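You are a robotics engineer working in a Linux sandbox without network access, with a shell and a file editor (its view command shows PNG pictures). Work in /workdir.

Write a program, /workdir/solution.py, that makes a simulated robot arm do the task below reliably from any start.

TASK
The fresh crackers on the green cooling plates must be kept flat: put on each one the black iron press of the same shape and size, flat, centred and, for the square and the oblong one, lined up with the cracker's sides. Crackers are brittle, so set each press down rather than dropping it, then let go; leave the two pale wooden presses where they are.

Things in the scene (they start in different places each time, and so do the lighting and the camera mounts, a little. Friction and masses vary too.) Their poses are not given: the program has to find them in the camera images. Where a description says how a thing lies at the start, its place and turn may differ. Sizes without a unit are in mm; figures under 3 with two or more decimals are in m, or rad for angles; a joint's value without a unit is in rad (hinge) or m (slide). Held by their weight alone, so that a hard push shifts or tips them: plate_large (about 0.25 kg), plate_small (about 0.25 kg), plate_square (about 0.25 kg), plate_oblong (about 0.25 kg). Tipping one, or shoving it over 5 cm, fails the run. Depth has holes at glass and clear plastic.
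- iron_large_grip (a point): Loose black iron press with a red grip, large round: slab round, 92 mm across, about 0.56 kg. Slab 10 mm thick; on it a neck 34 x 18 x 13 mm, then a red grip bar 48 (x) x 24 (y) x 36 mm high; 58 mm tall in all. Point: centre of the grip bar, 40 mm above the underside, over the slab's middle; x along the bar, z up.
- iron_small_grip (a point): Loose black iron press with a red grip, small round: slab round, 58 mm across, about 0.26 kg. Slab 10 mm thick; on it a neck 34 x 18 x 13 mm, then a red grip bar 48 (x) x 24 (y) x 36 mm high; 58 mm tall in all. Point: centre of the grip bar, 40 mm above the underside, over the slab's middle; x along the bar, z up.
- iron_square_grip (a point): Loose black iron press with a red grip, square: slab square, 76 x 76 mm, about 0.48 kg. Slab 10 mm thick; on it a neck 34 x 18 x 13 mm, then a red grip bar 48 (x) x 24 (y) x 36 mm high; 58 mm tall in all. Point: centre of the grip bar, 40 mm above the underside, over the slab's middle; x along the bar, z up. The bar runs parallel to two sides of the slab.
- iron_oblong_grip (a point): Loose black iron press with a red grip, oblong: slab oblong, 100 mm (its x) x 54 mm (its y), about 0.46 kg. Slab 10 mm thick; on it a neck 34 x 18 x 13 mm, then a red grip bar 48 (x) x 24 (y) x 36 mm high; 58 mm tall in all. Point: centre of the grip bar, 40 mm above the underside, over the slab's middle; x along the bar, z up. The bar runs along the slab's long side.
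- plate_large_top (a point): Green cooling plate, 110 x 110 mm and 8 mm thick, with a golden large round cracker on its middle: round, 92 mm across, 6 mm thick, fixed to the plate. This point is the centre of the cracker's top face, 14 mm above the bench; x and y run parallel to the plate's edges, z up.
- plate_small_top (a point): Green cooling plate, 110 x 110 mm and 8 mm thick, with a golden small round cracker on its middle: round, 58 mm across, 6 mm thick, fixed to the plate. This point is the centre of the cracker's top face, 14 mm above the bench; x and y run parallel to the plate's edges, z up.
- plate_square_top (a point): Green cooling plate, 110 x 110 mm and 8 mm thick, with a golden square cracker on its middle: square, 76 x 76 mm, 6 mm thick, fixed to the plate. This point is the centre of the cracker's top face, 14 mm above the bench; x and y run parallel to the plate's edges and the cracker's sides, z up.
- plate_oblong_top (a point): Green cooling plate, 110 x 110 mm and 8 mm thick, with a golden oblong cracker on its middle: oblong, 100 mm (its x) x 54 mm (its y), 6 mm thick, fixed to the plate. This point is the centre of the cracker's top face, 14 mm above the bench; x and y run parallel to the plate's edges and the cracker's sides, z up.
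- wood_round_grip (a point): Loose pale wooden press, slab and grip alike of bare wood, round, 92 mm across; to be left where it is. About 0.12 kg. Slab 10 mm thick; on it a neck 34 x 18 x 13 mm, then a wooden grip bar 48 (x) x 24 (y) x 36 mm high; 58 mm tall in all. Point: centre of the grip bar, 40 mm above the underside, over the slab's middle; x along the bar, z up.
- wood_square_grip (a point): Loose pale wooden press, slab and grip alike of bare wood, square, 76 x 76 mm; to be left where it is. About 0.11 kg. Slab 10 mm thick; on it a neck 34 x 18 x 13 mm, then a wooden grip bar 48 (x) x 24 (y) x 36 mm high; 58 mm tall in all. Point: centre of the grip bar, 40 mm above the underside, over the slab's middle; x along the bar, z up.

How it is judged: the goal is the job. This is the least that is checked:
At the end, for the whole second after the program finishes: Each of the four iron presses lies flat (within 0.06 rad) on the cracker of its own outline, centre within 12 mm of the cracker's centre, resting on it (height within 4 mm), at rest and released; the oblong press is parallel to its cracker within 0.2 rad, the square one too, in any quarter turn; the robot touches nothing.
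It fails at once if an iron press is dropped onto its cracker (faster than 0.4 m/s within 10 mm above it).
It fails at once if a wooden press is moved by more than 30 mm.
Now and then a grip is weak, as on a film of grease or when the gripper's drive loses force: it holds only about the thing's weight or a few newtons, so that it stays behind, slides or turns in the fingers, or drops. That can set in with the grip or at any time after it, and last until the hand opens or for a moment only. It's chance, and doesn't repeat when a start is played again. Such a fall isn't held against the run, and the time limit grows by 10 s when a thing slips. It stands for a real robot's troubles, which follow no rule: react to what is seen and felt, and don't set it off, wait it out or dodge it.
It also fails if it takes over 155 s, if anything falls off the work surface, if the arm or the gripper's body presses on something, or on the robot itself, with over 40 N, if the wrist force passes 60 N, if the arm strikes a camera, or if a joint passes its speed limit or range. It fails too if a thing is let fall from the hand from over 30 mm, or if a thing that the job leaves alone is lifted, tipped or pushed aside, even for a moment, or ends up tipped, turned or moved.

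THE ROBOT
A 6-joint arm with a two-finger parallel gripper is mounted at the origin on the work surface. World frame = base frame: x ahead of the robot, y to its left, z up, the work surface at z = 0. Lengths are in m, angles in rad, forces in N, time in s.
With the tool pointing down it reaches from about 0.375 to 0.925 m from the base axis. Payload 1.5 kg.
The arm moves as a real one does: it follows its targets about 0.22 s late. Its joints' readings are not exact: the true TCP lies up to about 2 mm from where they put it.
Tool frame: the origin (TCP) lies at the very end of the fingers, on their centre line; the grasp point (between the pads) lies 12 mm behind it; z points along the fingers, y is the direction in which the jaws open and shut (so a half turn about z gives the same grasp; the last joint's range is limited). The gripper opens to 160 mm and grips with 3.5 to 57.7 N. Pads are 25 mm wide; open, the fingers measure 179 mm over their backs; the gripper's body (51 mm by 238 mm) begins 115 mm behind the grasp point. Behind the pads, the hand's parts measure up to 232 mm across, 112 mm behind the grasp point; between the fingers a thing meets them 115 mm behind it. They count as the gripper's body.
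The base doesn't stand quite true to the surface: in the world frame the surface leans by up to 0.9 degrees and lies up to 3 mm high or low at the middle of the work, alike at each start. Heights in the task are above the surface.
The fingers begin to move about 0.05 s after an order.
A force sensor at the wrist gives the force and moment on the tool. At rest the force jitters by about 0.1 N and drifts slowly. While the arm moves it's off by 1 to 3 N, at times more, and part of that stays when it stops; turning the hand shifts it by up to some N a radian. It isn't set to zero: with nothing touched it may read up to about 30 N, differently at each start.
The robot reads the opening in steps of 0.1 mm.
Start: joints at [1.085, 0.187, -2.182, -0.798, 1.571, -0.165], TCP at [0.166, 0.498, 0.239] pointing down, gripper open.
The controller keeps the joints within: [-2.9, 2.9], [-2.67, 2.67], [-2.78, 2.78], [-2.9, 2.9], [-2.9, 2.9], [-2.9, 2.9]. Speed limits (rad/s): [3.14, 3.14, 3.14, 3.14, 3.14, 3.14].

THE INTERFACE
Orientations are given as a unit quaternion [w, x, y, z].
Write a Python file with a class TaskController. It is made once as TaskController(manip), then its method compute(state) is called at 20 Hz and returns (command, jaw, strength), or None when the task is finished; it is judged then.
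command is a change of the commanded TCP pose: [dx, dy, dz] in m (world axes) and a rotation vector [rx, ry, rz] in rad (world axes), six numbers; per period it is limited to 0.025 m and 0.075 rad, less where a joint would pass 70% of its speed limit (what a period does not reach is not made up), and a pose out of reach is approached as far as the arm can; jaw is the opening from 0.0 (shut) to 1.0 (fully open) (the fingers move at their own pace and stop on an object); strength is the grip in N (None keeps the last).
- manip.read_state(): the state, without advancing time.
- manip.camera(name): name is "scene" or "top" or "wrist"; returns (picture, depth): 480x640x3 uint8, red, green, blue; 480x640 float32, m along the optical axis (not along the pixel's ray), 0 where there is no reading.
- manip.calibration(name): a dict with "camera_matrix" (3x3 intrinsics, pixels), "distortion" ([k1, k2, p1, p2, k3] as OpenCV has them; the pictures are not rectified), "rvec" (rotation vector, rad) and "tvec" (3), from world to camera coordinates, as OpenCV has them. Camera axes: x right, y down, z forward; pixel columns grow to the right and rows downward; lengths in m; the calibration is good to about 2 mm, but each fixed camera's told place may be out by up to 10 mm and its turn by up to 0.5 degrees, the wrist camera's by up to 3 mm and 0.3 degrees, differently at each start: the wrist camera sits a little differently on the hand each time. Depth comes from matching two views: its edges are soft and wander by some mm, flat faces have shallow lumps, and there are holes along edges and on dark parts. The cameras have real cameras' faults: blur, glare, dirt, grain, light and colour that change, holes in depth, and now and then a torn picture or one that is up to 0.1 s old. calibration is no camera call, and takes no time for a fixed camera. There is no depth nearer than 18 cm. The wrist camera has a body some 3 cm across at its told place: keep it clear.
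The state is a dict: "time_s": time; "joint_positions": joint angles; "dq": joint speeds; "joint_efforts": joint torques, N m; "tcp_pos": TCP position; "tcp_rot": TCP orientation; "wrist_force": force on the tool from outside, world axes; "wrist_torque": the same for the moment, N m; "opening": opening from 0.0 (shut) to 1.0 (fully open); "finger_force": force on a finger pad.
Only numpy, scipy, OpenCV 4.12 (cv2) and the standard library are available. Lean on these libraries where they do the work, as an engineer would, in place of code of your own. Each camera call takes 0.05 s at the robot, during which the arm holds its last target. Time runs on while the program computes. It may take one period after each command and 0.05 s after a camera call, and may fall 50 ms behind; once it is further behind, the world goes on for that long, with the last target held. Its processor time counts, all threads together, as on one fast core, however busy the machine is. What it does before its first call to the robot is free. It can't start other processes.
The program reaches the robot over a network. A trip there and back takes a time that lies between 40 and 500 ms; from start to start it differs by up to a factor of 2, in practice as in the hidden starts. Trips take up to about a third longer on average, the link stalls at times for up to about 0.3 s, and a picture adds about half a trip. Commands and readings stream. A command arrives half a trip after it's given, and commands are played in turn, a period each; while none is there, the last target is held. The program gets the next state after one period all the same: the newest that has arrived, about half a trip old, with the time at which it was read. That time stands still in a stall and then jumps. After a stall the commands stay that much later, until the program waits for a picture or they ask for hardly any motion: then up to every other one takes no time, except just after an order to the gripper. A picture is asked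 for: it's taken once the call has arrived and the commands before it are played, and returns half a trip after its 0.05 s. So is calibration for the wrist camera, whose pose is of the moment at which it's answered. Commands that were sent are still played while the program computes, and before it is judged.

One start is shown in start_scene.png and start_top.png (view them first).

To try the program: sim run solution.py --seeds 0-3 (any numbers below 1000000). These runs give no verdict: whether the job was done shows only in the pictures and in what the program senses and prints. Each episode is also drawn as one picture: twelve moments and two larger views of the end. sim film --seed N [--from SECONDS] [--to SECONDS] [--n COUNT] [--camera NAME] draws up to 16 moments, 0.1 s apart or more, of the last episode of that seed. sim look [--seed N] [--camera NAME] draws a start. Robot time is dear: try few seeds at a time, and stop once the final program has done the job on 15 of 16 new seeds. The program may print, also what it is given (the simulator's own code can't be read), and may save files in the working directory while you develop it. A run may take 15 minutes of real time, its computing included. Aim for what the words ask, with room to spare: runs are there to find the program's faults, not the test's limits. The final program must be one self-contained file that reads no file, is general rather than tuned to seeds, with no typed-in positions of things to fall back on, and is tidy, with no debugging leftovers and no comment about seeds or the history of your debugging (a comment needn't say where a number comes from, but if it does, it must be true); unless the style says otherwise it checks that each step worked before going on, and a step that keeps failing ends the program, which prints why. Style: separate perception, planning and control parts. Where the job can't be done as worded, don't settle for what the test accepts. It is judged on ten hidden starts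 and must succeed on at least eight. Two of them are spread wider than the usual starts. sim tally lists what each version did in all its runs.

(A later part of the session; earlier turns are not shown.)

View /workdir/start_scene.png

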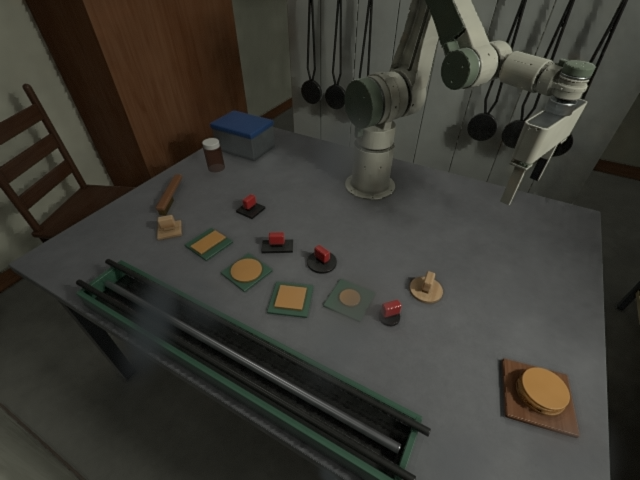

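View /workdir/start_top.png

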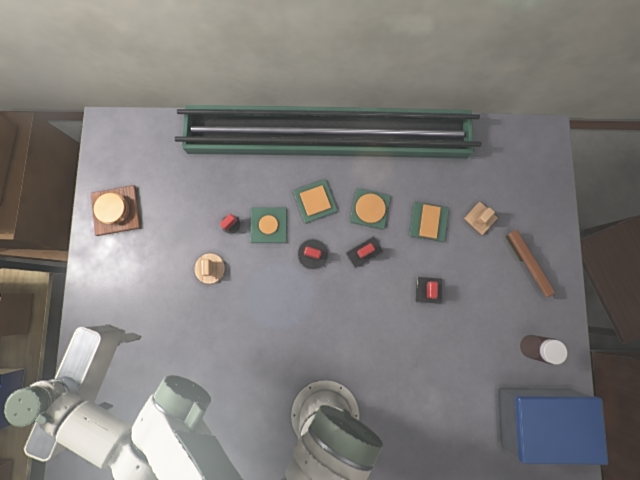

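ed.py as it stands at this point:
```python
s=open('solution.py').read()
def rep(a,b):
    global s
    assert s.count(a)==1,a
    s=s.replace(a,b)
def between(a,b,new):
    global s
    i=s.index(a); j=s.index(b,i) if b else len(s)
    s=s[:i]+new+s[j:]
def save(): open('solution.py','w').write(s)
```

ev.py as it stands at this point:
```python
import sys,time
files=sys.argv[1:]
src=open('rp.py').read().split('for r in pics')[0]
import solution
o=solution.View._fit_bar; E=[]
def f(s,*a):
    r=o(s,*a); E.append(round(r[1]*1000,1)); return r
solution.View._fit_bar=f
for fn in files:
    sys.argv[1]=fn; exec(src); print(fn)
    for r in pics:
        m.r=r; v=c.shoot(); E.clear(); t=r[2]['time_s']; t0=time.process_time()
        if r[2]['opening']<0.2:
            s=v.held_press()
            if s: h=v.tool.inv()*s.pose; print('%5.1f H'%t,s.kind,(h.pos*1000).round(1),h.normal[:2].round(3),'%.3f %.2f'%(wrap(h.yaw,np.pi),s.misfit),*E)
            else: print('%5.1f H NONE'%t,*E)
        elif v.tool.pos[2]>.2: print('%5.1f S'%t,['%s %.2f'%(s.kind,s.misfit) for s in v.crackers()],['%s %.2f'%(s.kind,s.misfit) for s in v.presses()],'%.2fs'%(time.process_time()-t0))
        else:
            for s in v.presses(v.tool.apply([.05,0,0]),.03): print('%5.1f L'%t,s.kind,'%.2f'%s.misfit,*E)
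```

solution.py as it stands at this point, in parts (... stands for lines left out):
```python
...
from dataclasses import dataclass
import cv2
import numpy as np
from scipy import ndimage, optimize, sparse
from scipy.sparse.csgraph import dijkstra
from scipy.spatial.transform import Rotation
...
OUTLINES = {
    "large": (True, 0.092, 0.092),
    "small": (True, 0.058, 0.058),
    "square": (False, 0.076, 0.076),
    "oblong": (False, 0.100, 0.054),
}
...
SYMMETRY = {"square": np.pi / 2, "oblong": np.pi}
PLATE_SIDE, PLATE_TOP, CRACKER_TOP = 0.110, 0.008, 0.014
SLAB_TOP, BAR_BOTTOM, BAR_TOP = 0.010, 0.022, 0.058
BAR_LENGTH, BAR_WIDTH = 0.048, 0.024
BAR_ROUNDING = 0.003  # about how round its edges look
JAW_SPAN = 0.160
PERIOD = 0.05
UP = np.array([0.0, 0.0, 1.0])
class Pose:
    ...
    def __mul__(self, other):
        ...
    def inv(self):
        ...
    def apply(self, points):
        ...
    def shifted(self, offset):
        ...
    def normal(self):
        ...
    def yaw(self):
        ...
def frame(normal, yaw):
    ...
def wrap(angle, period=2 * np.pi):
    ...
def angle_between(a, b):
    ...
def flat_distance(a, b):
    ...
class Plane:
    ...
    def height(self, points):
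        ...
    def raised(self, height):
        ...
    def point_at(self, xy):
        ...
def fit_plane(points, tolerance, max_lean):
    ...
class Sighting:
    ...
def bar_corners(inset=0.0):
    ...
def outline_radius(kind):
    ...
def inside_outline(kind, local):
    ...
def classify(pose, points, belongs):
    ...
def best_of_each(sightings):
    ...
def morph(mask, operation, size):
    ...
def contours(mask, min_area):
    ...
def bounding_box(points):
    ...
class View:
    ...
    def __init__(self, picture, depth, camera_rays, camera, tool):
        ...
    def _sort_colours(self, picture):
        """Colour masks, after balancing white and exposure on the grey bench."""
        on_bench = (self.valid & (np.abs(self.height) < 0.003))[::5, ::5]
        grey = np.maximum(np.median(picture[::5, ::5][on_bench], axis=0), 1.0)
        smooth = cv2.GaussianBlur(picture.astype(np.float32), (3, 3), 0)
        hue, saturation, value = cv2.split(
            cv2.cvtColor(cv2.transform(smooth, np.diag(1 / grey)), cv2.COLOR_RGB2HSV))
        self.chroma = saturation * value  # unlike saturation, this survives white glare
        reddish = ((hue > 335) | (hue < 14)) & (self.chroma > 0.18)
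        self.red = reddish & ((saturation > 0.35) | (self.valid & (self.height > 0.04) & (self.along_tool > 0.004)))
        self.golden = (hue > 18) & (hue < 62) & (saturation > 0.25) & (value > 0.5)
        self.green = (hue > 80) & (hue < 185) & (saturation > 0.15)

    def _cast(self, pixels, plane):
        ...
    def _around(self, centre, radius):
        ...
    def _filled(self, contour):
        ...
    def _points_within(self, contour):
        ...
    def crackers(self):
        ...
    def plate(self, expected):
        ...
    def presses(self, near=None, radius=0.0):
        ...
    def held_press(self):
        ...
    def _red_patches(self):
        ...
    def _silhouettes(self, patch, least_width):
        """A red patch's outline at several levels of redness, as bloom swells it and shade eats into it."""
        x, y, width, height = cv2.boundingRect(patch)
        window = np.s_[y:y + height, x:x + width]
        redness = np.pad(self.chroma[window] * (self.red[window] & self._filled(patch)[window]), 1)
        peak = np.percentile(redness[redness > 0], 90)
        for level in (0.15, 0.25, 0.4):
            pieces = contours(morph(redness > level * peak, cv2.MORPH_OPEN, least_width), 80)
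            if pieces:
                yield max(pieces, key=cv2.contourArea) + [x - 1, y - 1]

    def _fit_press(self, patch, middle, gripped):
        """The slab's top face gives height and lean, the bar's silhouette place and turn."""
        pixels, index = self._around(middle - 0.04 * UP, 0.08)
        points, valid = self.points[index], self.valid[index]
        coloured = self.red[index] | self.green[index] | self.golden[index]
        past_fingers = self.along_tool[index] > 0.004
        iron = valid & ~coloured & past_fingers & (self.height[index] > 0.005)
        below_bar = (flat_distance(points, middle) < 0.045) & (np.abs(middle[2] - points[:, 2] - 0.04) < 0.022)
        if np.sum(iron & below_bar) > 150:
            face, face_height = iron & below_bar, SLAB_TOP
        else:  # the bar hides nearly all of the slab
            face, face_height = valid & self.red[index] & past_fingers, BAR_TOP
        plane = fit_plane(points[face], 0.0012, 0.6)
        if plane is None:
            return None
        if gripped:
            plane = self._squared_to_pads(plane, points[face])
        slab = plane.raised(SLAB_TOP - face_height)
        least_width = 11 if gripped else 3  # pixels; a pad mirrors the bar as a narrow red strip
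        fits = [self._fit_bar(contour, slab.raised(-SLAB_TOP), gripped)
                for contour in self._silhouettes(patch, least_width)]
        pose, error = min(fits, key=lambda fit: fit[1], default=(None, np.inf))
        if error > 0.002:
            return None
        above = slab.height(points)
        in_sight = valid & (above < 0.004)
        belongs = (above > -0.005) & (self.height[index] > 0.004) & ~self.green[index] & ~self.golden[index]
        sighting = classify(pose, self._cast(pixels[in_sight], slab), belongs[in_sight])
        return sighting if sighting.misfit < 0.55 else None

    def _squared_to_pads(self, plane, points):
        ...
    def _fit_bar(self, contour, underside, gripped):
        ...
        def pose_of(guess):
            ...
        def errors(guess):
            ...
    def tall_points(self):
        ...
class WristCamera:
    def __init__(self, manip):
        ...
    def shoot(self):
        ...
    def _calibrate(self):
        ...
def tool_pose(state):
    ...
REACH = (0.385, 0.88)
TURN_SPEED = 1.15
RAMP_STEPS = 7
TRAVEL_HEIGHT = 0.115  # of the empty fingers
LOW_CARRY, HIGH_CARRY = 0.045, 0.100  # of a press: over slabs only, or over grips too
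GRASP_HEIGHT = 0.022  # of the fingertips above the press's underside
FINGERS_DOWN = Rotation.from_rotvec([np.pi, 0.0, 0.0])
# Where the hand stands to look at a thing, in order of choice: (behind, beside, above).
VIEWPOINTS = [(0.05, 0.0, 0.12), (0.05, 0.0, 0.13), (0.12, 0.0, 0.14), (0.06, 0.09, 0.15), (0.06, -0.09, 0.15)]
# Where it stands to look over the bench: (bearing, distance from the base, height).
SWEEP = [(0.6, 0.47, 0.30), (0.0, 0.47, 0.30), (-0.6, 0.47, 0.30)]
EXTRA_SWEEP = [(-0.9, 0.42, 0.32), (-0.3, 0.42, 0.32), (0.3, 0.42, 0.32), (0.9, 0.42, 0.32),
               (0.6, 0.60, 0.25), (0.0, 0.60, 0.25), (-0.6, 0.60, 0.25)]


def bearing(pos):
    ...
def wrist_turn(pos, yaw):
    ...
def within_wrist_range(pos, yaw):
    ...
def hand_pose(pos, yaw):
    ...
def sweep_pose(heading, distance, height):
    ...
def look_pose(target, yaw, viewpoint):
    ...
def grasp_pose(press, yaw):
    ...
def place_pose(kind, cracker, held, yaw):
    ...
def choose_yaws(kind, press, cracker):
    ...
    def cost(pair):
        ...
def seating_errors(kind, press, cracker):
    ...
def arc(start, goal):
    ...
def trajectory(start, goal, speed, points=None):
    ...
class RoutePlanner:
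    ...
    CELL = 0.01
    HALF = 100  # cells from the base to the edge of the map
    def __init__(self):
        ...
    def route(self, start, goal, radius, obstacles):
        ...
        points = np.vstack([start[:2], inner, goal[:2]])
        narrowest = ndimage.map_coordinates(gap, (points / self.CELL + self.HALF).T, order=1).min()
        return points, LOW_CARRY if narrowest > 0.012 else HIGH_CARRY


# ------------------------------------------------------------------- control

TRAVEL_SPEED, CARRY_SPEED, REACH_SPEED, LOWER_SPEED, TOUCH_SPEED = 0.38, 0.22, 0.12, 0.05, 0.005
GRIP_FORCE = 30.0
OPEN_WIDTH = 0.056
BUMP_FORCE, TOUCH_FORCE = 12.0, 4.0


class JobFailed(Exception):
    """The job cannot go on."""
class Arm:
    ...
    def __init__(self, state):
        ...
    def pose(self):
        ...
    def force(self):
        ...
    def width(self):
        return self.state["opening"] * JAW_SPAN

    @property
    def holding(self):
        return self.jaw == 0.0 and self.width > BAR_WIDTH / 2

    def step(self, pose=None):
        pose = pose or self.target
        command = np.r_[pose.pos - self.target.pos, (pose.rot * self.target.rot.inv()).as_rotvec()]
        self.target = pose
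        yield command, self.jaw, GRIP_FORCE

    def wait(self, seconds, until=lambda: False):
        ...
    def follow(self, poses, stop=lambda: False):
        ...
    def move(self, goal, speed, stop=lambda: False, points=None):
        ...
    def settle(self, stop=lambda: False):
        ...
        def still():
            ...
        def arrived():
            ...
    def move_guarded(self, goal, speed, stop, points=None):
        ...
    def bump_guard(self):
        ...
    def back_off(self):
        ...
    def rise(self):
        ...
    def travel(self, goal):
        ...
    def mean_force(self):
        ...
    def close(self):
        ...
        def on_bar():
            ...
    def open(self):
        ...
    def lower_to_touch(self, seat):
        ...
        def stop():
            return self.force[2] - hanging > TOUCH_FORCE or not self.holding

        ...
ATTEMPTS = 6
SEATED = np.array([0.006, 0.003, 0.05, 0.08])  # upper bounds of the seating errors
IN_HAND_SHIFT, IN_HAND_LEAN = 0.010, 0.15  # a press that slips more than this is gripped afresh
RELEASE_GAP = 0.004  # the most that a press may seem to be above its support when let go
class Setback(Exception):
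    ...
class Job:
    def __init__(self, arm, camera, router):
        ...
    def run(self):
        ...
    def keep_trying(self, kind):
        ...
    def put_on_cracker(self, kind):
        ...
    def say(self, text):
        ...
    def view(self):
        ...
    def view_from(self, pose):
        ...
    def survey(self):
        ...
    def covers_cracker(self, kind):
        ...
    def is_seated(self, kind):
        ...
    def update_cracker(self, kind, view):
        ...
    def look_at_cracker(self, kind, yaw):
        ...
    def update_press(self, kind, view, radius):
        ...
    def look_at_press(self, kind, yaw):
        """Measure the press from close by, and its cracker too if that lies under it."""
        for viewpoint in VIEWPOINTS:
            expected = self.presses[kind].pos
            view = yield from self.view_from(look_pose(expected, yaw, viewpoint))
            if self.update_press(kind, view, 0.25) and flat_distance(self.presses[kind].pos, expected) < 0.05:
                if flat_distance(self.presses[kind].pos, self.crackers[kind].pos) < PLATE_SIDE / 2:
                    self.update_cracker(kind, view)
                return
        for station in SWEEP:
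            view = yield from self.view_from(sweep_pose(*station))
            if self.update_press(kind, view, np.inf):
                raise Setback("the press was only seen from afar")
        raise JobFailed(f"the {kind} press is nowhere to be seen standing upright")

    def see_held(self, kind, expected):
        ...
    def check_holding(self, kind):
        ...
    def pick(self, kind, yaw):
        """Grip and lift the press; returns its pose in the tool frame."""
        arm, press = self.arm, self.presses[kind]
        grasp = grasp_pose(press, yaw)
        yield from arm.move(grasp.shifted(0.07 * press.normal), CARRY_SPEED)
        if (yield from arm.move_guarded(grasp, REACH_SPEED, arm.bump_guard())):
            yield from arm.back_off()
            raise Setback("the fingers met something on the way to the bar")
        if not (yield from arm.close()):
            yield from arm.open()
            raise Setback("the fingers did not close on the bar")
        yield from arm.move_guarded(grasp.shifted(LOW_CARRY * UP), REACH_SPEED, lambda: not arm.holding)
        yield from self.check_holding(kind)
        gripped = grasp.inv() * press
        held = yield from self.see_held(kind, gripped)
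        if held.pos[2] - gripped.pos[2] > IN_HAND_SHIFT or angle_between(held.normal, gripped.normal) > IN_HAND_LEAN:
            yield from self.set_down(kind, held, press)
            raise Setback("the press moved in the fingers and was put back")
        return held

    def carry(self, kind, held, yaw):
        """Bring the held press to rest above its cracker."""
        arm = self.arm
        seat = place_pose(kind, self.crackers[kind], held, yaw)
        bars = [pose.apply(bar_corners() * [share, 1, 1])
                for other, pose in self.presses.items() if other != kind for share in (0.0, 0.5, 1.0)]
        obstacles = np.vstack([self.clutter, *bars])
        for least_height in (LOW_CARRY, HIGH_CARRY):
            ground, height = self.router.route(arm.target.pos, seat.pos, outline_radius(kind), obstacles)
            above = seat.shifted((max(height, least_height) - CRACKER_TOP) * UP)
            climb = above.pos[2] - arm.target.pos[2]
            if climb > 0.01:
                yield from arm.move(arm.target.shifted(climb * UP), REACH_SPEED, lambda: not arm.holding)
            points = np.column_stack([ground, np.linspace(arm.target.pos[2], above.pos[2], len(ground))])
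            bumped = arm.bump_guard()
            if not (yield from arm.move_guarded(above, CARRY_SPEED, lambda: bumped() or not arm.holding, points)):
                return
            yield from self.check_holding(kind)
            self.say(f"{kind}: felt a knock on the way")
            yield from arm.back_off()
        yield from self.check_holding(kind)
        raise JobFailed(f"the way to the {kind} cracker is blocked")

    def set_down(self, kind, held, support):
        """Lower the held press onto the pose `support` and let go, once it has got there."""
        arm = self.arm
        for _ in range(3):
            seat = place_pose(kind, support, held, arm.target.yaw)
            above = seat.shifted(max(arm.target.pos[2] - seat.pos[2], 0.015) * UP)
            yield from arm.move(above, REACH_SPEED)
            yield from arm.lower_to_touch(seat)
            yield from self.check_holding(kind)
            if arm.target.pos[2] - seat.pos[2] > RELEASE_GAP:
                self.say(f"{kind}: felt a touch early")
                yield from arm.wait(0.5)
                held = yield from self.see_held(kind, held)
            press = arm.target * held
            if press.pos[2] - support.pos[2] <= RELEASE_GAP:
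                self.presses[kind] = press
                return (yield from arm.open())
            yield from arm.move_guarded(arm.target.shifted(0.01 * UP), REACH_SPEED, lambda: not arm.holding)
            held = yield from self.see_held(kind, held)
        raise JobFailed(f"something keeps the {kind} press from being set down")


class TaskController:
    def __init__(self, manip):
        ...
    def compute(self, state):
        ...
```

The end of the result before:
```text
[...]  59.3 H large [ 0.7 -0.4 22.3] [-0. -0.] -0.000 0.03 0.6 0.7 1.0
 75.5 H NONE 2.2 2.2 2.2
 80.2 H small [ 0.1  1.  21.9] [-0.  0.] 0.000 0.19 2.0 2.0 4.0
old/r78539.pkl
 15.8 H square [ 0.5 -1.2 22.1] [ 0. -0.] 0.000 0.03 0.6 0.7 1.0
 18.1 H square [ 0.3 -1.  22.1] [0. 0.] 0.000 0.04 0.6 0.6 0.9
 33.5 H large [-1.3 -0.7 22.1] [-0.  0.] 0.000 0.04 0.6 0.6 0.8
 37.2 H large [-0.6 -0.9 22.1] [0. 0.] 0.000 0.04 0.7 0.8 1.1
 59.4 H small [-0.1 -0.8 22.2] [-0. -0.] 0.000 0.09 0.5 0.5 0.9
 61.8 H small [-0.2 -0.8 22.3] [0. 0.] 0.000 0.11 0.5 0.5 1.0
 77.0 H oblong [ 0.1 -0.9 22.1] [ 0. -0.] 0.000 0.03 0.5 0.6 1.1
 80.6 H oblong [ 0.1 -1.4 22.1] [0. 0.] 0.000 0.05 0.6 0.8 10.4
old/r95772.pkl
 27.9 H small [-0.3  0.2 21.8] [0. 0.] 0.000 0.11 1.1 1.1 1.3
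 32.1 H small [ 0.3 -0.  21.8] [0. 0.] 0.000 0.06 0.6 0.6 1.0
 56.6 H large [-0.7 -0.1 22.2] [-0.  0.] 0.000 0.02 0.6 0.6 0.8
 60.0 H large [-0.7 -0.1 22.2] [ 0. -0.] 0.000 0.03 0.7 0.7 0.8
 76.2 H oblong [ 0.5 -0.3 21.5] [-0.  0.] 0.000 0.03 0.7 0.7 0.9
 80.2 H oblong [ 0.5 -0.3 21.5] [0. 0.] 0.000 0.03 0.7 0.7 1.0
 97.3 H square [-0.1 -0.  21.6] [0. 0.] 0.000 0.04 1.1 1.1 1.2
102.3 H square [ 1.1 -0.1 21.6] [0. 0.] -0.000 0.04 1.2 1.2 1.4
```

```bash
cd /workdir; python3 - <<'E'
from ed import *
between("        reddish = ((hue","        self.golden =",'''        self.redness = self.chroma * ((hue > 335) | (hue < 14))
        raised = self.valid & (self.height > 0.04) & (self.along_tool > 0.004)
        self.red = (self.redness > 0.18) & ((saturation > 0.35) | raised)
''')
between("        x, y, width, height = cv2.boundingRect(patch)","    def _fit_press",'''        corner, far_corner = np.maximum(patch.min(axis=0) - 40, 0), patch.max(axis=0) + 40
        window = np.s_[corner[1]:far_corner[1], corner[0]:far_corner[0]]
        redness, core = self.redness[window], self._filled(patch)[window]
        peak = np.percentile(redness[core], 90)
        for level in (0.1, 0.17, 0.26, 0.4):
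            labels, _ = ndimage.label(morph(redness > level * peak, cv2.MORPH_OPEN, least_width))
            pieces = contours(np.isin(labels, labels[core]) & (labels > 0), 80)
            if pieces:
                yield np.vstack(pieces) + corner

''')
save()
E
python3 ev.py data/r*.pkl old/r3* old/r7* old/r9* > ev.txt; grep -E " H |pkl" ev.txt | sed -E 's/\] \[[-0. ]*\] -?0.000/]/'; grep -c " L " ev.txt; grep " S " ev.txt | awk '{print $NF}' | xargs
cat > inj.py <<'E'

LOW_CARRY = 0.027
_mg = Arm.move_guarded; _n = [0]
def mg(s, goal, speed, stop, points=None):
    if points is not None and len(points) > 10 and _n[0] < 3:
        d = [0.06, 0.04, 0.075][_n[0]]; _n[0] += 1
        k = np.argmax(flat_distance(points, goal.pos) < d)
        yield from _mg(s, Pose(points[k], goal.rot), speed, stop, points[:k + 1])
        print("   injected drop", s.state["time_s"])
        s.jaw = 0.25; yield from s.wait(0.3)
        yield from s.move(s.target.shifted(0.03 * UP), 0.2); yield from s.wait(0.3)
        s.jaw = 0.0; yield from s.wait(1.0)
        return True
    return (yield from _mg(s, goal, speed, stop, points))
Arm.move_guarded = mg
E
mv data/r* old; cat solution.py hook.py inj.py > dev_drop.py; sim run dev_drop.py --seeds 8-9
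```

```text
data/r11855.pkl
 22.7 H oblong [ 0.5 -0.3 22.3] 0.03 0.3 0.4 0.7 1.1
 25.1 H oblong [-0.1 -0.6 22.4] 0.04 0.4 0.5 0.7 1.0
 40.2 H square [ 0.3 -0.  22. ] 0.06 0.3 0.4 0.7 1.2
 43.4 H square [-0.5  0.  22. ] 0.11 0.7 0.9 1.1 2.8
 58.6 H large [-0.3  0.1 22.2] 0.05 0.4 0.5 0.6 0.9
 62.6 H large [-0.8  0.4 22.2] 0.08 0.8 0.9 1.0 1.7
 77.1 H small [-0.6 -0.  22.2] 0.17 0.3 0.5 0.9 3.3
 77.5 H small [-0.8  0.1 22.1] 0.18 0.5 0.7 1.5 3.4
 80.5 H small [-0.7 -0.1 22.2] 0.19 0.4 0.5 1.2 3.3
data/r15400.pkl
 15.7 H square [ 0.4 -1.6 22.3] 0.05 1.3 1.3 1.3 1.4
 17.9 H square [ 1.2 -0.8 22.3] 0.02 1.3 1.0 0.7 9.4
 32.8 H large [-0.6 -0.2 22.5] 0.03 1.4 1.4 1.4 1.1
 35.5 H large [-0.7 -0.2 22.6] 0.04 1.5 1.5 1.4 1.2
 50.1 H small [ 0.2 -0.7 22.4] 0.10 1.3 1.1 0.6 1.7
 52.3 H small [-0.9 -2.  22.3] 0.19 1.5 1.6 1.6 2.2
 67.4 H oblong [ 0.7 -0.5 22.1] 0.04 1.3 1.3 1.1 6.6
 70.4 H oblong [ 0.4 -0.7 22.2] 0.04 1.4 0.5 1.3 9.7
 81.9 H oblong [ 0.3 -1.3 22.3] 0.05 1.4 1.0 1.0 9.0
 83.4 H oblong [ 0.4 -0.6 22.4] 0.05 1.4 0.5 2.6 9.9
data/r1882.pkl
 17.1 H small [-0.2 -1.7 22.3] 0.11 0.3 0.3 0.6 1.4
 20.1 H small [-0.1 -1.6 22.3] 0.18 0.3 0.3 0.6 1.1
 36.0 H oblong [ 0.2 -1.5 22.3] 0.04 0.3 0.5 0.8 1.3
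 38.8 H oblong [ 0.5 -1.9 22.3] 0.05 0.3 0.4 0.7 1.2
 53.4 H large [ 1.2 -1.6 22.4] 0.03 0.3 0.4 0.7 1.1
 55.7 H large [ 1.2 -1.7 22.4] 0.03 0.3 0.4 0.7 1.2
 71.9 H square [ 1.  -1.7 22.6] 0.04 0.4 0.6 0.7 1.2
 75.7 H square [ 1.  -1.6 22.7] 0.04 0.4 0.5 0.7 1.1
data/r24007.pkl
 17.2 H oblong [ 0.6 -3.2 21.2] 0.04 0.3 0.5 0.8 5.3
 20.2 H oblong [ 0.5 -3.  21.2] 0.04 0.8 0.4 0.5 1.1
 36.0 H square [-0.1 -3.  21.8] 0.04 3.1 0.7 0.3 0.6
 40.5 H square [ 0.1 -2.8 21.8] 0.06 2.8 2.4 0.5 0.9
 55.4 H large [-0.1 -2.9 22.2] 0.03 2.9 0.7 0.3 0.8
 57.9 H large [-0.4 -2.4 22.2] 0.04 17.5 17.6 17.8 18.0 6.4 0.4 0.5 0.7
 73.2 H small [-0.4 -3.  21.9] 0.10 2.8 0.5 0.4 1.0
 75.5 H small [-0.5 -2.9 21.9] 0.10 3.7 0.8 0.5 1.2
data/r61875.pkl
 16.6 H small [ 0.1 -1.3 22.3] 0.08 0.4 0.4 0.6 1.4
 19.0 H small [-0.1 -1.4 22.4] 0.08 0.5 0.4 0.5 0.9
 33.5 H oblong [ 0.2 -1.2 22.1] 0.03 0.3 0.3 0.4 0.9
 35.9 H oblong [ 0.5 -1.3 22.2] 0.03 0.4 0.4 0.6 1.2
 50.7 H large [ 0.6 -1.1 22.2] 0.03 0.3 0.3 0.5 1.1
 53.7 H large [ 0.6 -1.1 22.2] 0.03 0.3 0.3 0.5 1.0
 68.3 H square [ 0.6 -1.3 22.2] 0.03 0.3 0.4 0.5 1.0
 72.0 H square [ 0.5 -1.1 22.2] 0.05 0.4 0.4 0.5 1.0
old/r32912.pkl
 22.5 H square [ 0.2 -0.8 22.3] 0.03 0.3 0.4 0.6 1.2
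 26.4 H square [ 0.6 -1.  25.8] 0.04 0.3 0.5 0.8 1.8
 40.1 H oblong [-0.8 -0.1 22.2] 0.05 0.7 0.8 1.0 1.3
 43.6 H oblong [-0.1 -0.9 22.2] 0.02 0.3 0.5 0.8 3.1
 57.3 H large [ 0.4 -0.5 22.3] 0.02 0.3 0.3 0.6 1.0
 59.3 H large [ 0.4 -0.4 22.3] 0.03 0.3 0.4 0.6 1.0
 75.5 H small [ 0.2 -0.4 21.9] 0.14 0.4 0.4 0.6 1.3
 80.2 H small [-0.1 -0.1 21.9] 0.14 0.7 0.8 1.3 3.6
old/r78539.pkl
 15.8 H square [ 0.1 -1.2 22.1] 0.03 0.5 0.4 0.5 1.0
 18.1 H square [-0.1 -1.2 22.1] 0.04 0.4 0.4 0.5 0.8
 33.5 H large [-1.5 -0.9 22.1] 0.04 0.7 0.4 0.4 0.8
 37.2 H large [-1.1 -0.9 22.1] 0.04 0.6 0.5 0.6 1.0
 59.4 H small [-0.3 -0.9 22.2] 0.09 0.4 0.4 0.5 0.9
 61.8 H small [-0.4 -1.  22.3] 0.10 0.4 0.4 0.5 1.0
 77.0 H oblong [-0.  -0.9 22.1] 0.03 0.6 0.4 0.6 1.1
 80.6 H oblong [-0.2 -1.4 22.1] 0.05 0.5 0.4 0.8 3.2
old/r95772.pkl
 27.9 H small [-0.2 -0.1 21.8] 0.10 0.2 0.3 0.4 1.2
 32.1 H small [-0.2 -0.1 21.8] 0.09 0.2 0.3 0.4 0.9
 56.6 H large [-1.  -0.2 22.2] 0.02 0.3 0.3 0.5 0.8
 60.0 H large [-1.  -0.3 22.2] 0.03 0.3 0.3 0.5 0.8
 76.2 H oblong [-0.1 -0.3 21.5] 0.03 0.3 0.3 0.4 0.7
 80.2 H oblong [ 0.2 -0.6 21.5] 0.03 0.4 0.4 0.5 0.9
 97.3 H square [-0.8 -0.2 21.6] 0.06 0.4 0.4 0.6 1.0
102.3 H square [-0.4 -0.2 21.6] 0.05 0.3 0.3 0.5 0.8
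72
0.35s 0.38s 0.27s 0.34s 0.36s 0.27s 0.28s 0.33s 0.21s 0.44s 0.40s 0.25s 0.48s 0.30s 0.37s 0.32s 0.58s 0.38s 0.26s 0.30s 0.20s 0.30s 0.35s 0.22s
seed 8: stopped at 112.06 s: the program stopped with an error, or used up its computing time (112.06 s, 1.42 s of it while the program computed)
  peaks (forces smoothed over 0.04 s; joint_speed as a share of its limit): {'wrist_N': 10.91, 'joint_speed': 0.46}
  printed:
    Traceback (most recent call last):
      File "/workdir/dev_drop.py", line 958, in compute
        pickle.dump((s.m.pics, s.m.cal, s.log), open(f, 'wb')); print(f)
        ~~~~~~~~~~~^^^^^^^^^^^^^^^^^^^^^^^^^^^^^^^^^^^^^^^^^^^
    OSError: [Errno 27] File too large
       injected drop 17.875
    [ 21.1 s] oblong: the press slipped out of the fingers
    [ 23.8 s] oblong: 53.5 mm off centre, 4.9 mm off in height, leaning 0.220 rad, turned 0.006 rad
    [ 34.8 s] oblong: 2.5 mm off centre, 0.1 mm off in height, leaning 0.010 rad, turned 0.022 rad
       injected drop 48.0667
    [ 51.1 s] square: the press slipped out of the fingers
    [ 53.4 s] square: 36.2 mm off centre, 0.4 mm off in height, leaning 0.005 rad, turned 0.011 rad
    [ 64.0 s] square: 1.1 mm off centre, 0.3 mm off in height, leaning 0.005 rad, turned 0.014 rad
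       injected drop 75.4583
    [ 78.5 s] small: the press slipped out of the fingers
    [ 92.1 s] small: 2.7 mm off centre, 0.6 mm off in height, leaning 0.026 rad, turned 0.000 rad
    [111.7 s] large: 1.1 mm off centre, 0.3 mm off in height, leaning 0.001 rad, turned 0.000 rad
    [111.7 s] all four presses are on their crackers
seed 9: stopped at 113.08 s: the program stopped with an error, or used up its computing time (113.08 s, 1.2 s of it while the program computed)
  peaks (forces smoothed over 0.04 s; joint_speed as a share of its limit): {'wrist_N': 11.47, 'joint_speed': 0.48}
  printed:
    Traceback (most recent call last):
      File "/workdir/dev_drop.py", line 958, in compute
        pickle.dump((s.m.pics, s.m.cal, s.log), open(f, 'wb')); print(f)
        ~~~~~~~~~~~^^^^^^^^^^^^^^^^^^^^^^^^^^^^^^^^^^^^^^^^^^^
    OSError: [Errno 27] File too large
    [ 23.1 s] oblong: 1.2 mm off centre, 0.2 mm off in height, leaning 0.006 rad, turned 0.005 rad
       injected drop 36.1417
    [ 39.3 s] small: the press slipped out of the fingers
    [ 55.9 s] small: 0.7 mm off centre, 0.1 mm off in height, leaning 0.016 rad, turned 0.000 rad
       injected drop 67.0167
    [ 70.2 s] square: the press slipped out of the fingers
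    [ 83.9 s] square: 2.7 mm off centre, 0.0 mm off in height, leaning 0.003 rad, turned 0.021 rad
       injected drop 95.4417
    [ 98.6 s] large: the press slipped out of the fingers
    [112.6 s] large: 2.7 mm off centre, 0.0 mm off in height, leaning 0.001 rad, turned 0.000 rad
    [112.6 s] all four presses are on their crackers
seed 8 drawn, picture: /workdir/pics/film_12_8.png
seed 9 drawn, picture: /workdir/pics/film_12_9.png
2 run
```

```bash
cd /workdir; python3 - <<'E'
from ed import *
rep("TRAVEL_SPEED, CARRY_SPEED, REACH_SPEED, LOWER_SPEED, TOUCH_SPEED = 0.38, 0.22, 0.12, 0.05, 0.005",
    "TRAVEL_SPEED, CARRY_SPEED, REACH_SPEED = 0.38, 0.22, 0.10\nLOWER_SPEED, TOUCH_SPEED = 0.025, 0.005  # slow, since a touch is felt late")
rep("GRIP_FORCE = 30.0","GRIP_FORCE = 25.0")
rep("        return sighting if sighting.misfit < 0.55 else None",
    "        allowed = 0.55 if sighting.kind == \"small\" else 0.35  # only a thin rim of the small slab shows\n        return sighting if sighting.misfit < allowed else None")
rep('''"""Measure the press from close by, and its cracker too if that lies under it."""''','''"""Measure the press until two estimates in a row agree, and its cracker if that lies under it."""''')
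rep("flat_distance(self.presses[kind].pos, expected) < 0.05","flat_distance(self.presses[kind].pos, expected) < 0.01")
rep("            yield from arm.move(above, REACH_SPEED)\n","            yield from arm.move_guarded(above, REACH_SPEED, arm.lost)\n")
import ed
ed.s=ed.s.replace("lambda: not arm.holding","arm.lost").replace("bumped() or not arm.holding","bumped() or arm.lost()").replace("TOUCH_FORCE or not self.holding","TOUCH_FORCE or self.lost()")
rep('''    def step(self, pose=None):''','''    def lost(self):
        return not self.holding

    def step(self, pose=None):''')
rep("VIEWPOINTS = [(0.05, 0.0, 0.12), (0.05, 0.0, 0.13), (0.12, 0.0, 0.14), (0.06, 0.09, 0.15), (0.06, -0.09, 0.15)]",
"VIEWPOINTS = [(0.05, 0.0, 0.12), (0.05, 0.0, 0.13), (0.12, 0.0, 0.14),\n              (0.06, 0.09, 0.15), (0.06, -0.09, 0.15), (0.03, 0.0, 0.20)]")
save()
E
rm -f data/r*; sed -n '110,345p' solution.py; awk 'length>120' solution.py; sim run solution.py --seeds 100-103
```

```text
    for _ in range(3):
        if len(inliers) < 30:
            return None
        normal = np.linalg.eigh(np.cov(inliers.T))[1][:, 0]
        normal = normal * np.sign(normal[2])
        plane = Plane(normal, normal @ inliers.mean(axis=0))
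        inliers = points[np.abs(plane.height(points)) < tolerance]
    return plane


# ---------------------------------------------------------------- perception

@dataclass
class Sighting:
    kind: str
    pose: Pose
    misfit: float  # share of the outline's area that disagrees with the picture


def bar_corners(inset=0.0):
    """The grip bar's corners in the press's frame."""
    return np.array([[x * (BAR_LENGTH / 2 - inset), y * (BAR_WIDTH / 2 - inset), z]
                     for x in (-1, 1) for y in (-1, 1) for z in (BAR_BOTTOM + inset, BAR_TOP - inset)])


def outline_radius(kind):
    is_round, size_x, size_y = OUTLINES[kind]
    return size_x / 2 if is_round else np.hypot(size_x, size_y) / 2


def inside_outline(kind, local):
    is_round, size_x, size_y = OUTLINES[kind]
    if is_round:
        return np.hypot(local[:, 0], local[:, 1]) < size_x / 2
    return (np.abs(local[:, 0]) < size_x / 2) & (np.abs(local[:, 1]) < size_y / 2)


def classify(pose, points, belongs):
    """The outline at `pose` that best parts the points that belong from the rest."""
    local = pose.inv().apply(points)
    near = np.hypot(local[:, 0], local[:, 1]) < 0.06
    local, belongs = local[near], belongs[near]
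    misfits = {}
    for kind in OUTLINES:
        inside = inside_outline(kind, local)
        misfits[kind] = 1 - np.sum(inside & belongs) / max(1, np.sum(inside | belongs))
    kind = min(misfits, key=misfits.get)
    return Sighting(kind, pose, misfits[kind])


def best_of_each(sightings):
    """One pose per kind and one kind per place, trusting the best fits first."""
    poses = {}
    for sighting in sorted(sightings, key=lambda sighting: sighting.misfit):
        if all(flat_distance(sighting.pose.pos, pose.pos) > 0.04 for pose in poses.values()):
            poses.setdefault(sighting.kind, sighting.pose)
    return poses


def morph(mask, operation, size):
    return cv2.morphologyEx(mask.astype(np.uint8), operation, np.ones((size, size), np.uint8)) > 0


def contours(mask, min_area):
    found, _ = cv2.findContours(mask.astype(np.uint8), cv2.RETR_EXTERNAL, cv2.CHAIN_APPROX_NONE)
    return [contour[:, 0] for contour in found if cv2.contourArea(contour) >= min_area]


def bounding_box(points):
    """Centre, (long, short) sides and heading of the long side, seen from above."""
    centre, (a, b), degrees = cv2.minAreaRect(points[:, :2].astype(np.float32))
    return np.array(centre), np.array([max(a, b), min(a, b)]), np.radians(degrees + (90 if b > a else 0))


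class View:
    """One colour and depth picture. Pixels are (column, row) pairs."""

    def __init__(self, picture, depth, camera_rays, camera, tool):
        self.camera, self.tool = camera, tool
        self.rays = cv2.transform(camera_rays, camera.rot.as_matrix())
        self.points = self.rays * depth[..., None] + camera.pos.astype(np.float32)
        self.valid = depth > 0
        sample = self.points[::5, ::5][self.valid[::5, ::5]]
        self.bench = fit_plane(sample[np.abs(sample[:, 2]) < 0.03], 0.002, 0.05)
        if self.bench is not None:
            self.height = cv2.transform(self.points, np.r_[self.bench.normal, -self.bench.offset][None])
            self.along_tool = cv2.transform(self.points, np.r_[tool.normal, -tool.normal @ tool.pos][None])
            self._sort_colours(picture)

    def _sort_colours(self, picture):
        """Colour masks, after balancing white and exposure on the grey bench."""
        on_bench = (self.valid & (np.abs(self.height) < 0.003))[::5, ::5]
        grey = np.maximum(np.median(picture[::5, ::5][on_bench], axis=0), 1.0)
        smooth = cv2.GaussianBlur(picture.astype(np.float32), (3, 3), 0)
        hue, saturation, value = cv2.split(
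            cv2.cvtColor(cv2.transform(smooth, np.diag(1 / grey)), cv2.COLOR_RGB2HSV))
        self.chroma = saturation * value  # unlike saturation, this survives white glare
        self.redness = self.chroma * ((hue > 335) | (hue < 14))
        raised = self.valid & (self.height > 0.04) & (self.along_tool > 0.004)
        self.red = (self.redness > 0.18) & ((saturation > 0.35) | raised)
        self.golden = (hue > 18) & (hue < 62) & (saturation > 0.25) & (value > 0.5)
        self.green = (hue > 80) & (hue < 185) & (saturation > 0.15)

    def _cast(self, pixels, plane):
        """Where the pixels' rays meet a plane."""
        rays = self.rays[pixels[:, 1], pixels[:, 0]].astype(float)
        return self.camera.pos - rays * (plane.height(self.camera.pos) / (rays @ plane.normal))[:, None]

    def _around(self, centre, radius):
        """The pixels that look into a ball, and the same as an array index."""
        towards = centre - self.camera.pos
        along = cv2.transform(self.rays, towards[None])
        lengths = cv2.transform(self.rays * self.rays, np.ones((1, 3)))
        index = np.nonzero(along * along > lengths * float(towards @ towards - radius ** 2))
        return np.column_stack(index[::-1]), index

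    def _filled(self, contour):
        return cv2.fillPoly(np.zeros(self.valid.shape, np.uint8), [contour], 1).view(bool)

    def _points_within(self, contour):
        return self.points[np.nonzero(self._filled(contour) & self.valid)]

    def crackers(self):
        """Uncovered crackers: flat golden patches with a plate around them."""
        top = self.bench.raised(CRACKER_TOP)
        found = []
        for contour in contours(morph(self.golden, cv2.MORPH_OPEN, 3), 200):
            centre, sides, yaw = bounding_box(self._cast(contour, top))
            if sides[0] > 0.115 or sides[1] < 0.045:
                continue
            points = self._points_within(contour)
            if len(points) < 50 or abs(np.median(top.height(points))) > 0.005:
                continue
            pose = Pose(top.point_at(centre), frame(top.normal, yaw))
            pixels, index = self._around(pose.pos, 0.06)
            points = self._cast(pixels, top)
            rim = (flat_distance(points, pose.pos) < PLATE_SIDE / 2) & ~self.golden[index]
            on_plate = self.green[index] | (np.abs(self.height[index] - PLATE_TOP - 0.001) < 0.003)
            if rim.any() and on_plate[rim].mean() > 0.6:
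                golden, chroma = self.golden[index], self.chroma[index]
                found.append(classify(pose, points, golden & (chroma > 0.5 * np.median(chroma[golden]))))
        return [sighting for sighting in found if sighting.misfit < 0.15]

    def plate(self, expected):
        """Pose of a covered cracker, from the edges of its plate; None if they are unclear."""
        top = self.bench.raised(PLATE_TOP)
        level = morph(self.valid & (np.abs(self.height - PLATE_TOP) < 0.005), cv2.MORPH_CLOSE, 5)
        pieces = [self._cast(contour, top)
                  for contour in contours(morph(self.green & level, cv2.MORPH_OPEN, 3), 30)]
        pieces = [piece for piece in pieces if flat_distance(piece, expected.pos).max() < PLATE_SIDE]
        if not pieces:
            return None
        centre, sides, yaw = bounding_box(np.vstack(pieces))
        if np.abs(sides - PLATE_SIDE).max() > 0.005:
            return None
        yaw = expected.yaw + wrap(yaw - expected.yaw, np.pi / 2)
        return Pose(self.bench.raised(CRACKER_TOP).point_at(centre), frame(top.normal, yaw))

    def presses(self, near=None, radius=0.0):
        """Iron presses that stand roughly upright, if asked only those near a point."""
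        found = []
        for patch in self._red_patches():
            bar = self._points_within(patch)
            if len(bar) < 30:
                continue
            middle = np.median(bar, axis=0).astype(float)
            if self.bench.height(middle) < 0.03 or np.linalg.norm(bar.std(axis=0)) > 0.045:
                continue
            if near is None or flat_distance(middle, near) < radius:
                found.append(self._fit_press(patch, middle, gripped=False))
        return [sighting for sighting in found if sighting is not None]

    def held_press(self):
        """The press between the fingers, whose bar is too near for depth; None if unclear."""
        middle = self.tool.pos - 0.015 * self.tool.normal
        for patch in self._red_patches():
            if flat_distance(self._cast(patch, Plane(UP, middle[2])).mean(axis=0), middle) < 0.03:
                sighting = self._fit_press(patch, middle, gripped=True)
                if sighting is not None:
                    return sighting
        return None

    def _red_patches(self):
        return contours(morph(morph(self.red, cv2.MORPH_OPEN, 3), cv2.MORPH_CLOSE, 5), 120)

    def _silhouettes(self, patch, least_width):
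        """A red patch's outline at several levels of redness, as bloom swells it and shade eats into it."""
        corner, far_corner = np.maximum(patch.min(axis=0) - 40, 0), patch.max(axis=0) + 40
        window = np.s_[corner[1]:far_corner[1], corner[0]:far_corner[0]]
        redness, core = self.redness[window], self._filled(patch)[window]
        peak = np.percentile(redness[core], 90)
        for level in (0.1, 0.17, 0.26, 0.4):
            labels, _ = ndimage.label(morph(redness > level * peak, cv2.MORPH_OPEN, least_width))
            pieces = contours(np.isin(labels, labels[core]) & (labels > 0), 80)
            if pieces:
                yield np.vstack(pieces) + corner

    def _fit_press(self, patch, middle, gripped):
        """The slab's top face gives height and lean, the bar's silhouette place and turn."""
        pixels, index = self._around(middle - 0.04 * UP, 0.08)
        points, valid = self.points[index], self.valid[index]
        coloured = self.red[index] | self.green[index] | self.golden[index]
        past_fingers = self.along_tool[index] > 0.004
        iron = valid & ~coloured & past_fingers & (self.height[index] > 0.005)
        below_bar = (flat_distance(points, middle) < 0.045) & (np.abs(middle[2] - points[:, 2] - 0.04) < 0.022)
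        if np.sum(iron & below_bar) > 150:
            face, face_height = iron & below_bar, SLAB_TOP
        else:  # the bar hides nearly all of the slab
            face, face_height = valid & self.red[index] & past_fingers, BAR_TOP
        plane = fit_plane(points[face], 0.0012, 0.6)
        if plane is None:
            return None
        if gripped:
            plane = self._squared_to_pads(plane, points[face])
        slab = plane.raised(SLAB_TOP - face_height)
        least_width = 11 if gripped else 3  # pixels; a pad mirrors the bar as a narrow red strip
        fits = [self._fit_bar(contour, slab.raised(-SLAB_TOP), gripped)
                for contour in self._silhouettes(patch, least_width)]
        pose, error = min(fits, key=lambda fit: fit[1], default=(None, np.inf))
        if error > 0.002:
            return None
        above = slab.height(points)
        in_sight = valid & (above < 0.004)
        belongs = (above > -0.005) & (self.height[index] > 0.004) & ~self.green[index] & ~self.golden[index]
        sighting = classify(pose, self._cast(pixels[in_sight], slab), belongs[in_sight])
        allowed = 0.55 if sighting.kind == "small" else 0.35  # only a thin rim of the small slab shows
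        return sighting if sighting.misfit < allowed else None

    def _squared_to_pads(self, plane, points):
        """A gripped press can only swing about the jaw axis; a slight swing is taken as noise."""
        swing = np.arcsin(self.tool.rot.inv().apply(plane.normal)[0])
        swing = swing if abs(swing) > 0.045 else 0.0
        normal = self.tool.rot.apply([np.sin(swing), 0.0, -np.cos(swing)])
        return Plane(normal, np.median(points[np.abs(plane.height(points)) < 0.002] @ normal))

    def _fit_bar(self, contour, underside, gripped):
seed 100: ran (86.88 s, 1.54 s of it while the program computed)
  peaks (forces smoothed over 0.04 s; joint_speed as a share of its limit): {'wrist_N': 13.74, 'joint_speed': 0.43}
  printed:
    [ 26.3 s] oblong: 2.0 mm off centre, 0.0 mm off in height, leaning 0.002 rad, turned 0.002 rad
    [ 46.0 s] large: 1.2 mm off centre, 0.0 mm off in height, leaning 0.003 rad, turned 0.000 rad
    [ 65.4 s] small: 4.7 mm off centre, 0.0 mm off in height, leaning 0.017 rad, turned 0.000 rad
    [ 85.0 s] square: 2.5 mm off centre, 0.1 mm off in height, leaning 0.003 rad, turned 0.005 rad
    [ 85.0 s] all four presses are on their crackers
seed 101: ran (93.15 s, 1.7 s of it while the program computed)
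  peaks (forces smoothed over 0.04 s; joint_speed as a share of its limit): {'wrist_N': 15.73, 'joint_speed': 0.43}
  printed:
    [ 16.9 s] small: the press slipped out of the fingers
    [ 32.4 s] small: 6.2 mm off centre, 0.2 mm off in height, leaning 0.022 rad, turned 0.000 rad
    [ 32.4 s] small: the press is not seated on its cracker
    [ 33.7 s] small: 5.0 mm off centre, 0.2 mm off in height, leaning 0.004 rad, turned 0.000 rad
    [ 52.6 s] oblong: 2.0 mm off centre, 0.1 mm off in height, leaning 0.002 rad, turned 0.011 rad
    [ 70.1 s] square: 2.2 mm off centre, 0.1 mm off in height, leaning 0.001 rad, turned 0.009 rad
    [ 91.2 s] large: 3.0 mm off centre, 0.1 mm off in height, leaning 0.004 rad, turned 0.000 rad
    [ 91.2 s] all four presses are on their crackers
seed 102: ran (85.49 s, 1.24 s of it while the program computed)
  peaks (forces smoothed over 0.04 s; joint_speed as a share of its limit): {'wrist_N': 10.09, 'joint_speed': 0.52}
  printed:
    [ 28.5 s] square: 2.0 mm off centre, 0.2 mm off in height, leaning 0.001 rad, turned 0.003 rad
    [ 46.2 s] small: 2.7 mm off centre, 0.2 mm off in height, leaning 0.014 rad, turned 0.000 rad
    [ 65.3 s] large: 1.1 mm off centre, 0.1 mm off in height, leaning 0.001 rad, turned 0.000 rad
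    [ 78.6 s] oblong: not seen clearly in the hand, going by feel
    [ 83.6 s] oblong: 2.3 mm off centre, 0.0 mm off in height, leaning 0.005 rad, turned 0.016 rad
    [ 83.6 s] all four presses are on their crackers
seed 103: ran (89.34 s, 1.57 s of it while the program computed)
  peaks (forces smoothed over 0.04 s; joint_speed as a share of its limit): {'wrist_N': 12.97, 'joint_speed': 0.48}
  printed:
    [ 27.3 s] square: 1.0 mm off centre, 0.1 mm off in height, leaning 0.003 rad, turned 0.003 rad
    [ 47.6 s] oblong: 2.2 mm off centre, 0.1 mm off in height, leaning 0.004 rad, turned 0.012 rad
    [ 65.8 s] large: 1.4 mm off centre, 0.1 mm off in height, leaning 0.003 rad, turned 0.000 rad
    [ 87.3 s] small: 1.5 mm off centre, 0.1 mm off in height, leaning 0.006 rad, turned 0.000 rad
    [ 87.3 s] all four presses are on their crackers
seed 100 drawn, picture: /workdir/pics/film_16_100.png
seed 101 drawn, picture: /workdir/pics/film_16_101.png
seed 102 drawn, picture: /workdir/pics/film_16_102.png
seed 103 drawn, picture: /workdir/pics/film_16_103.png
4 run
```

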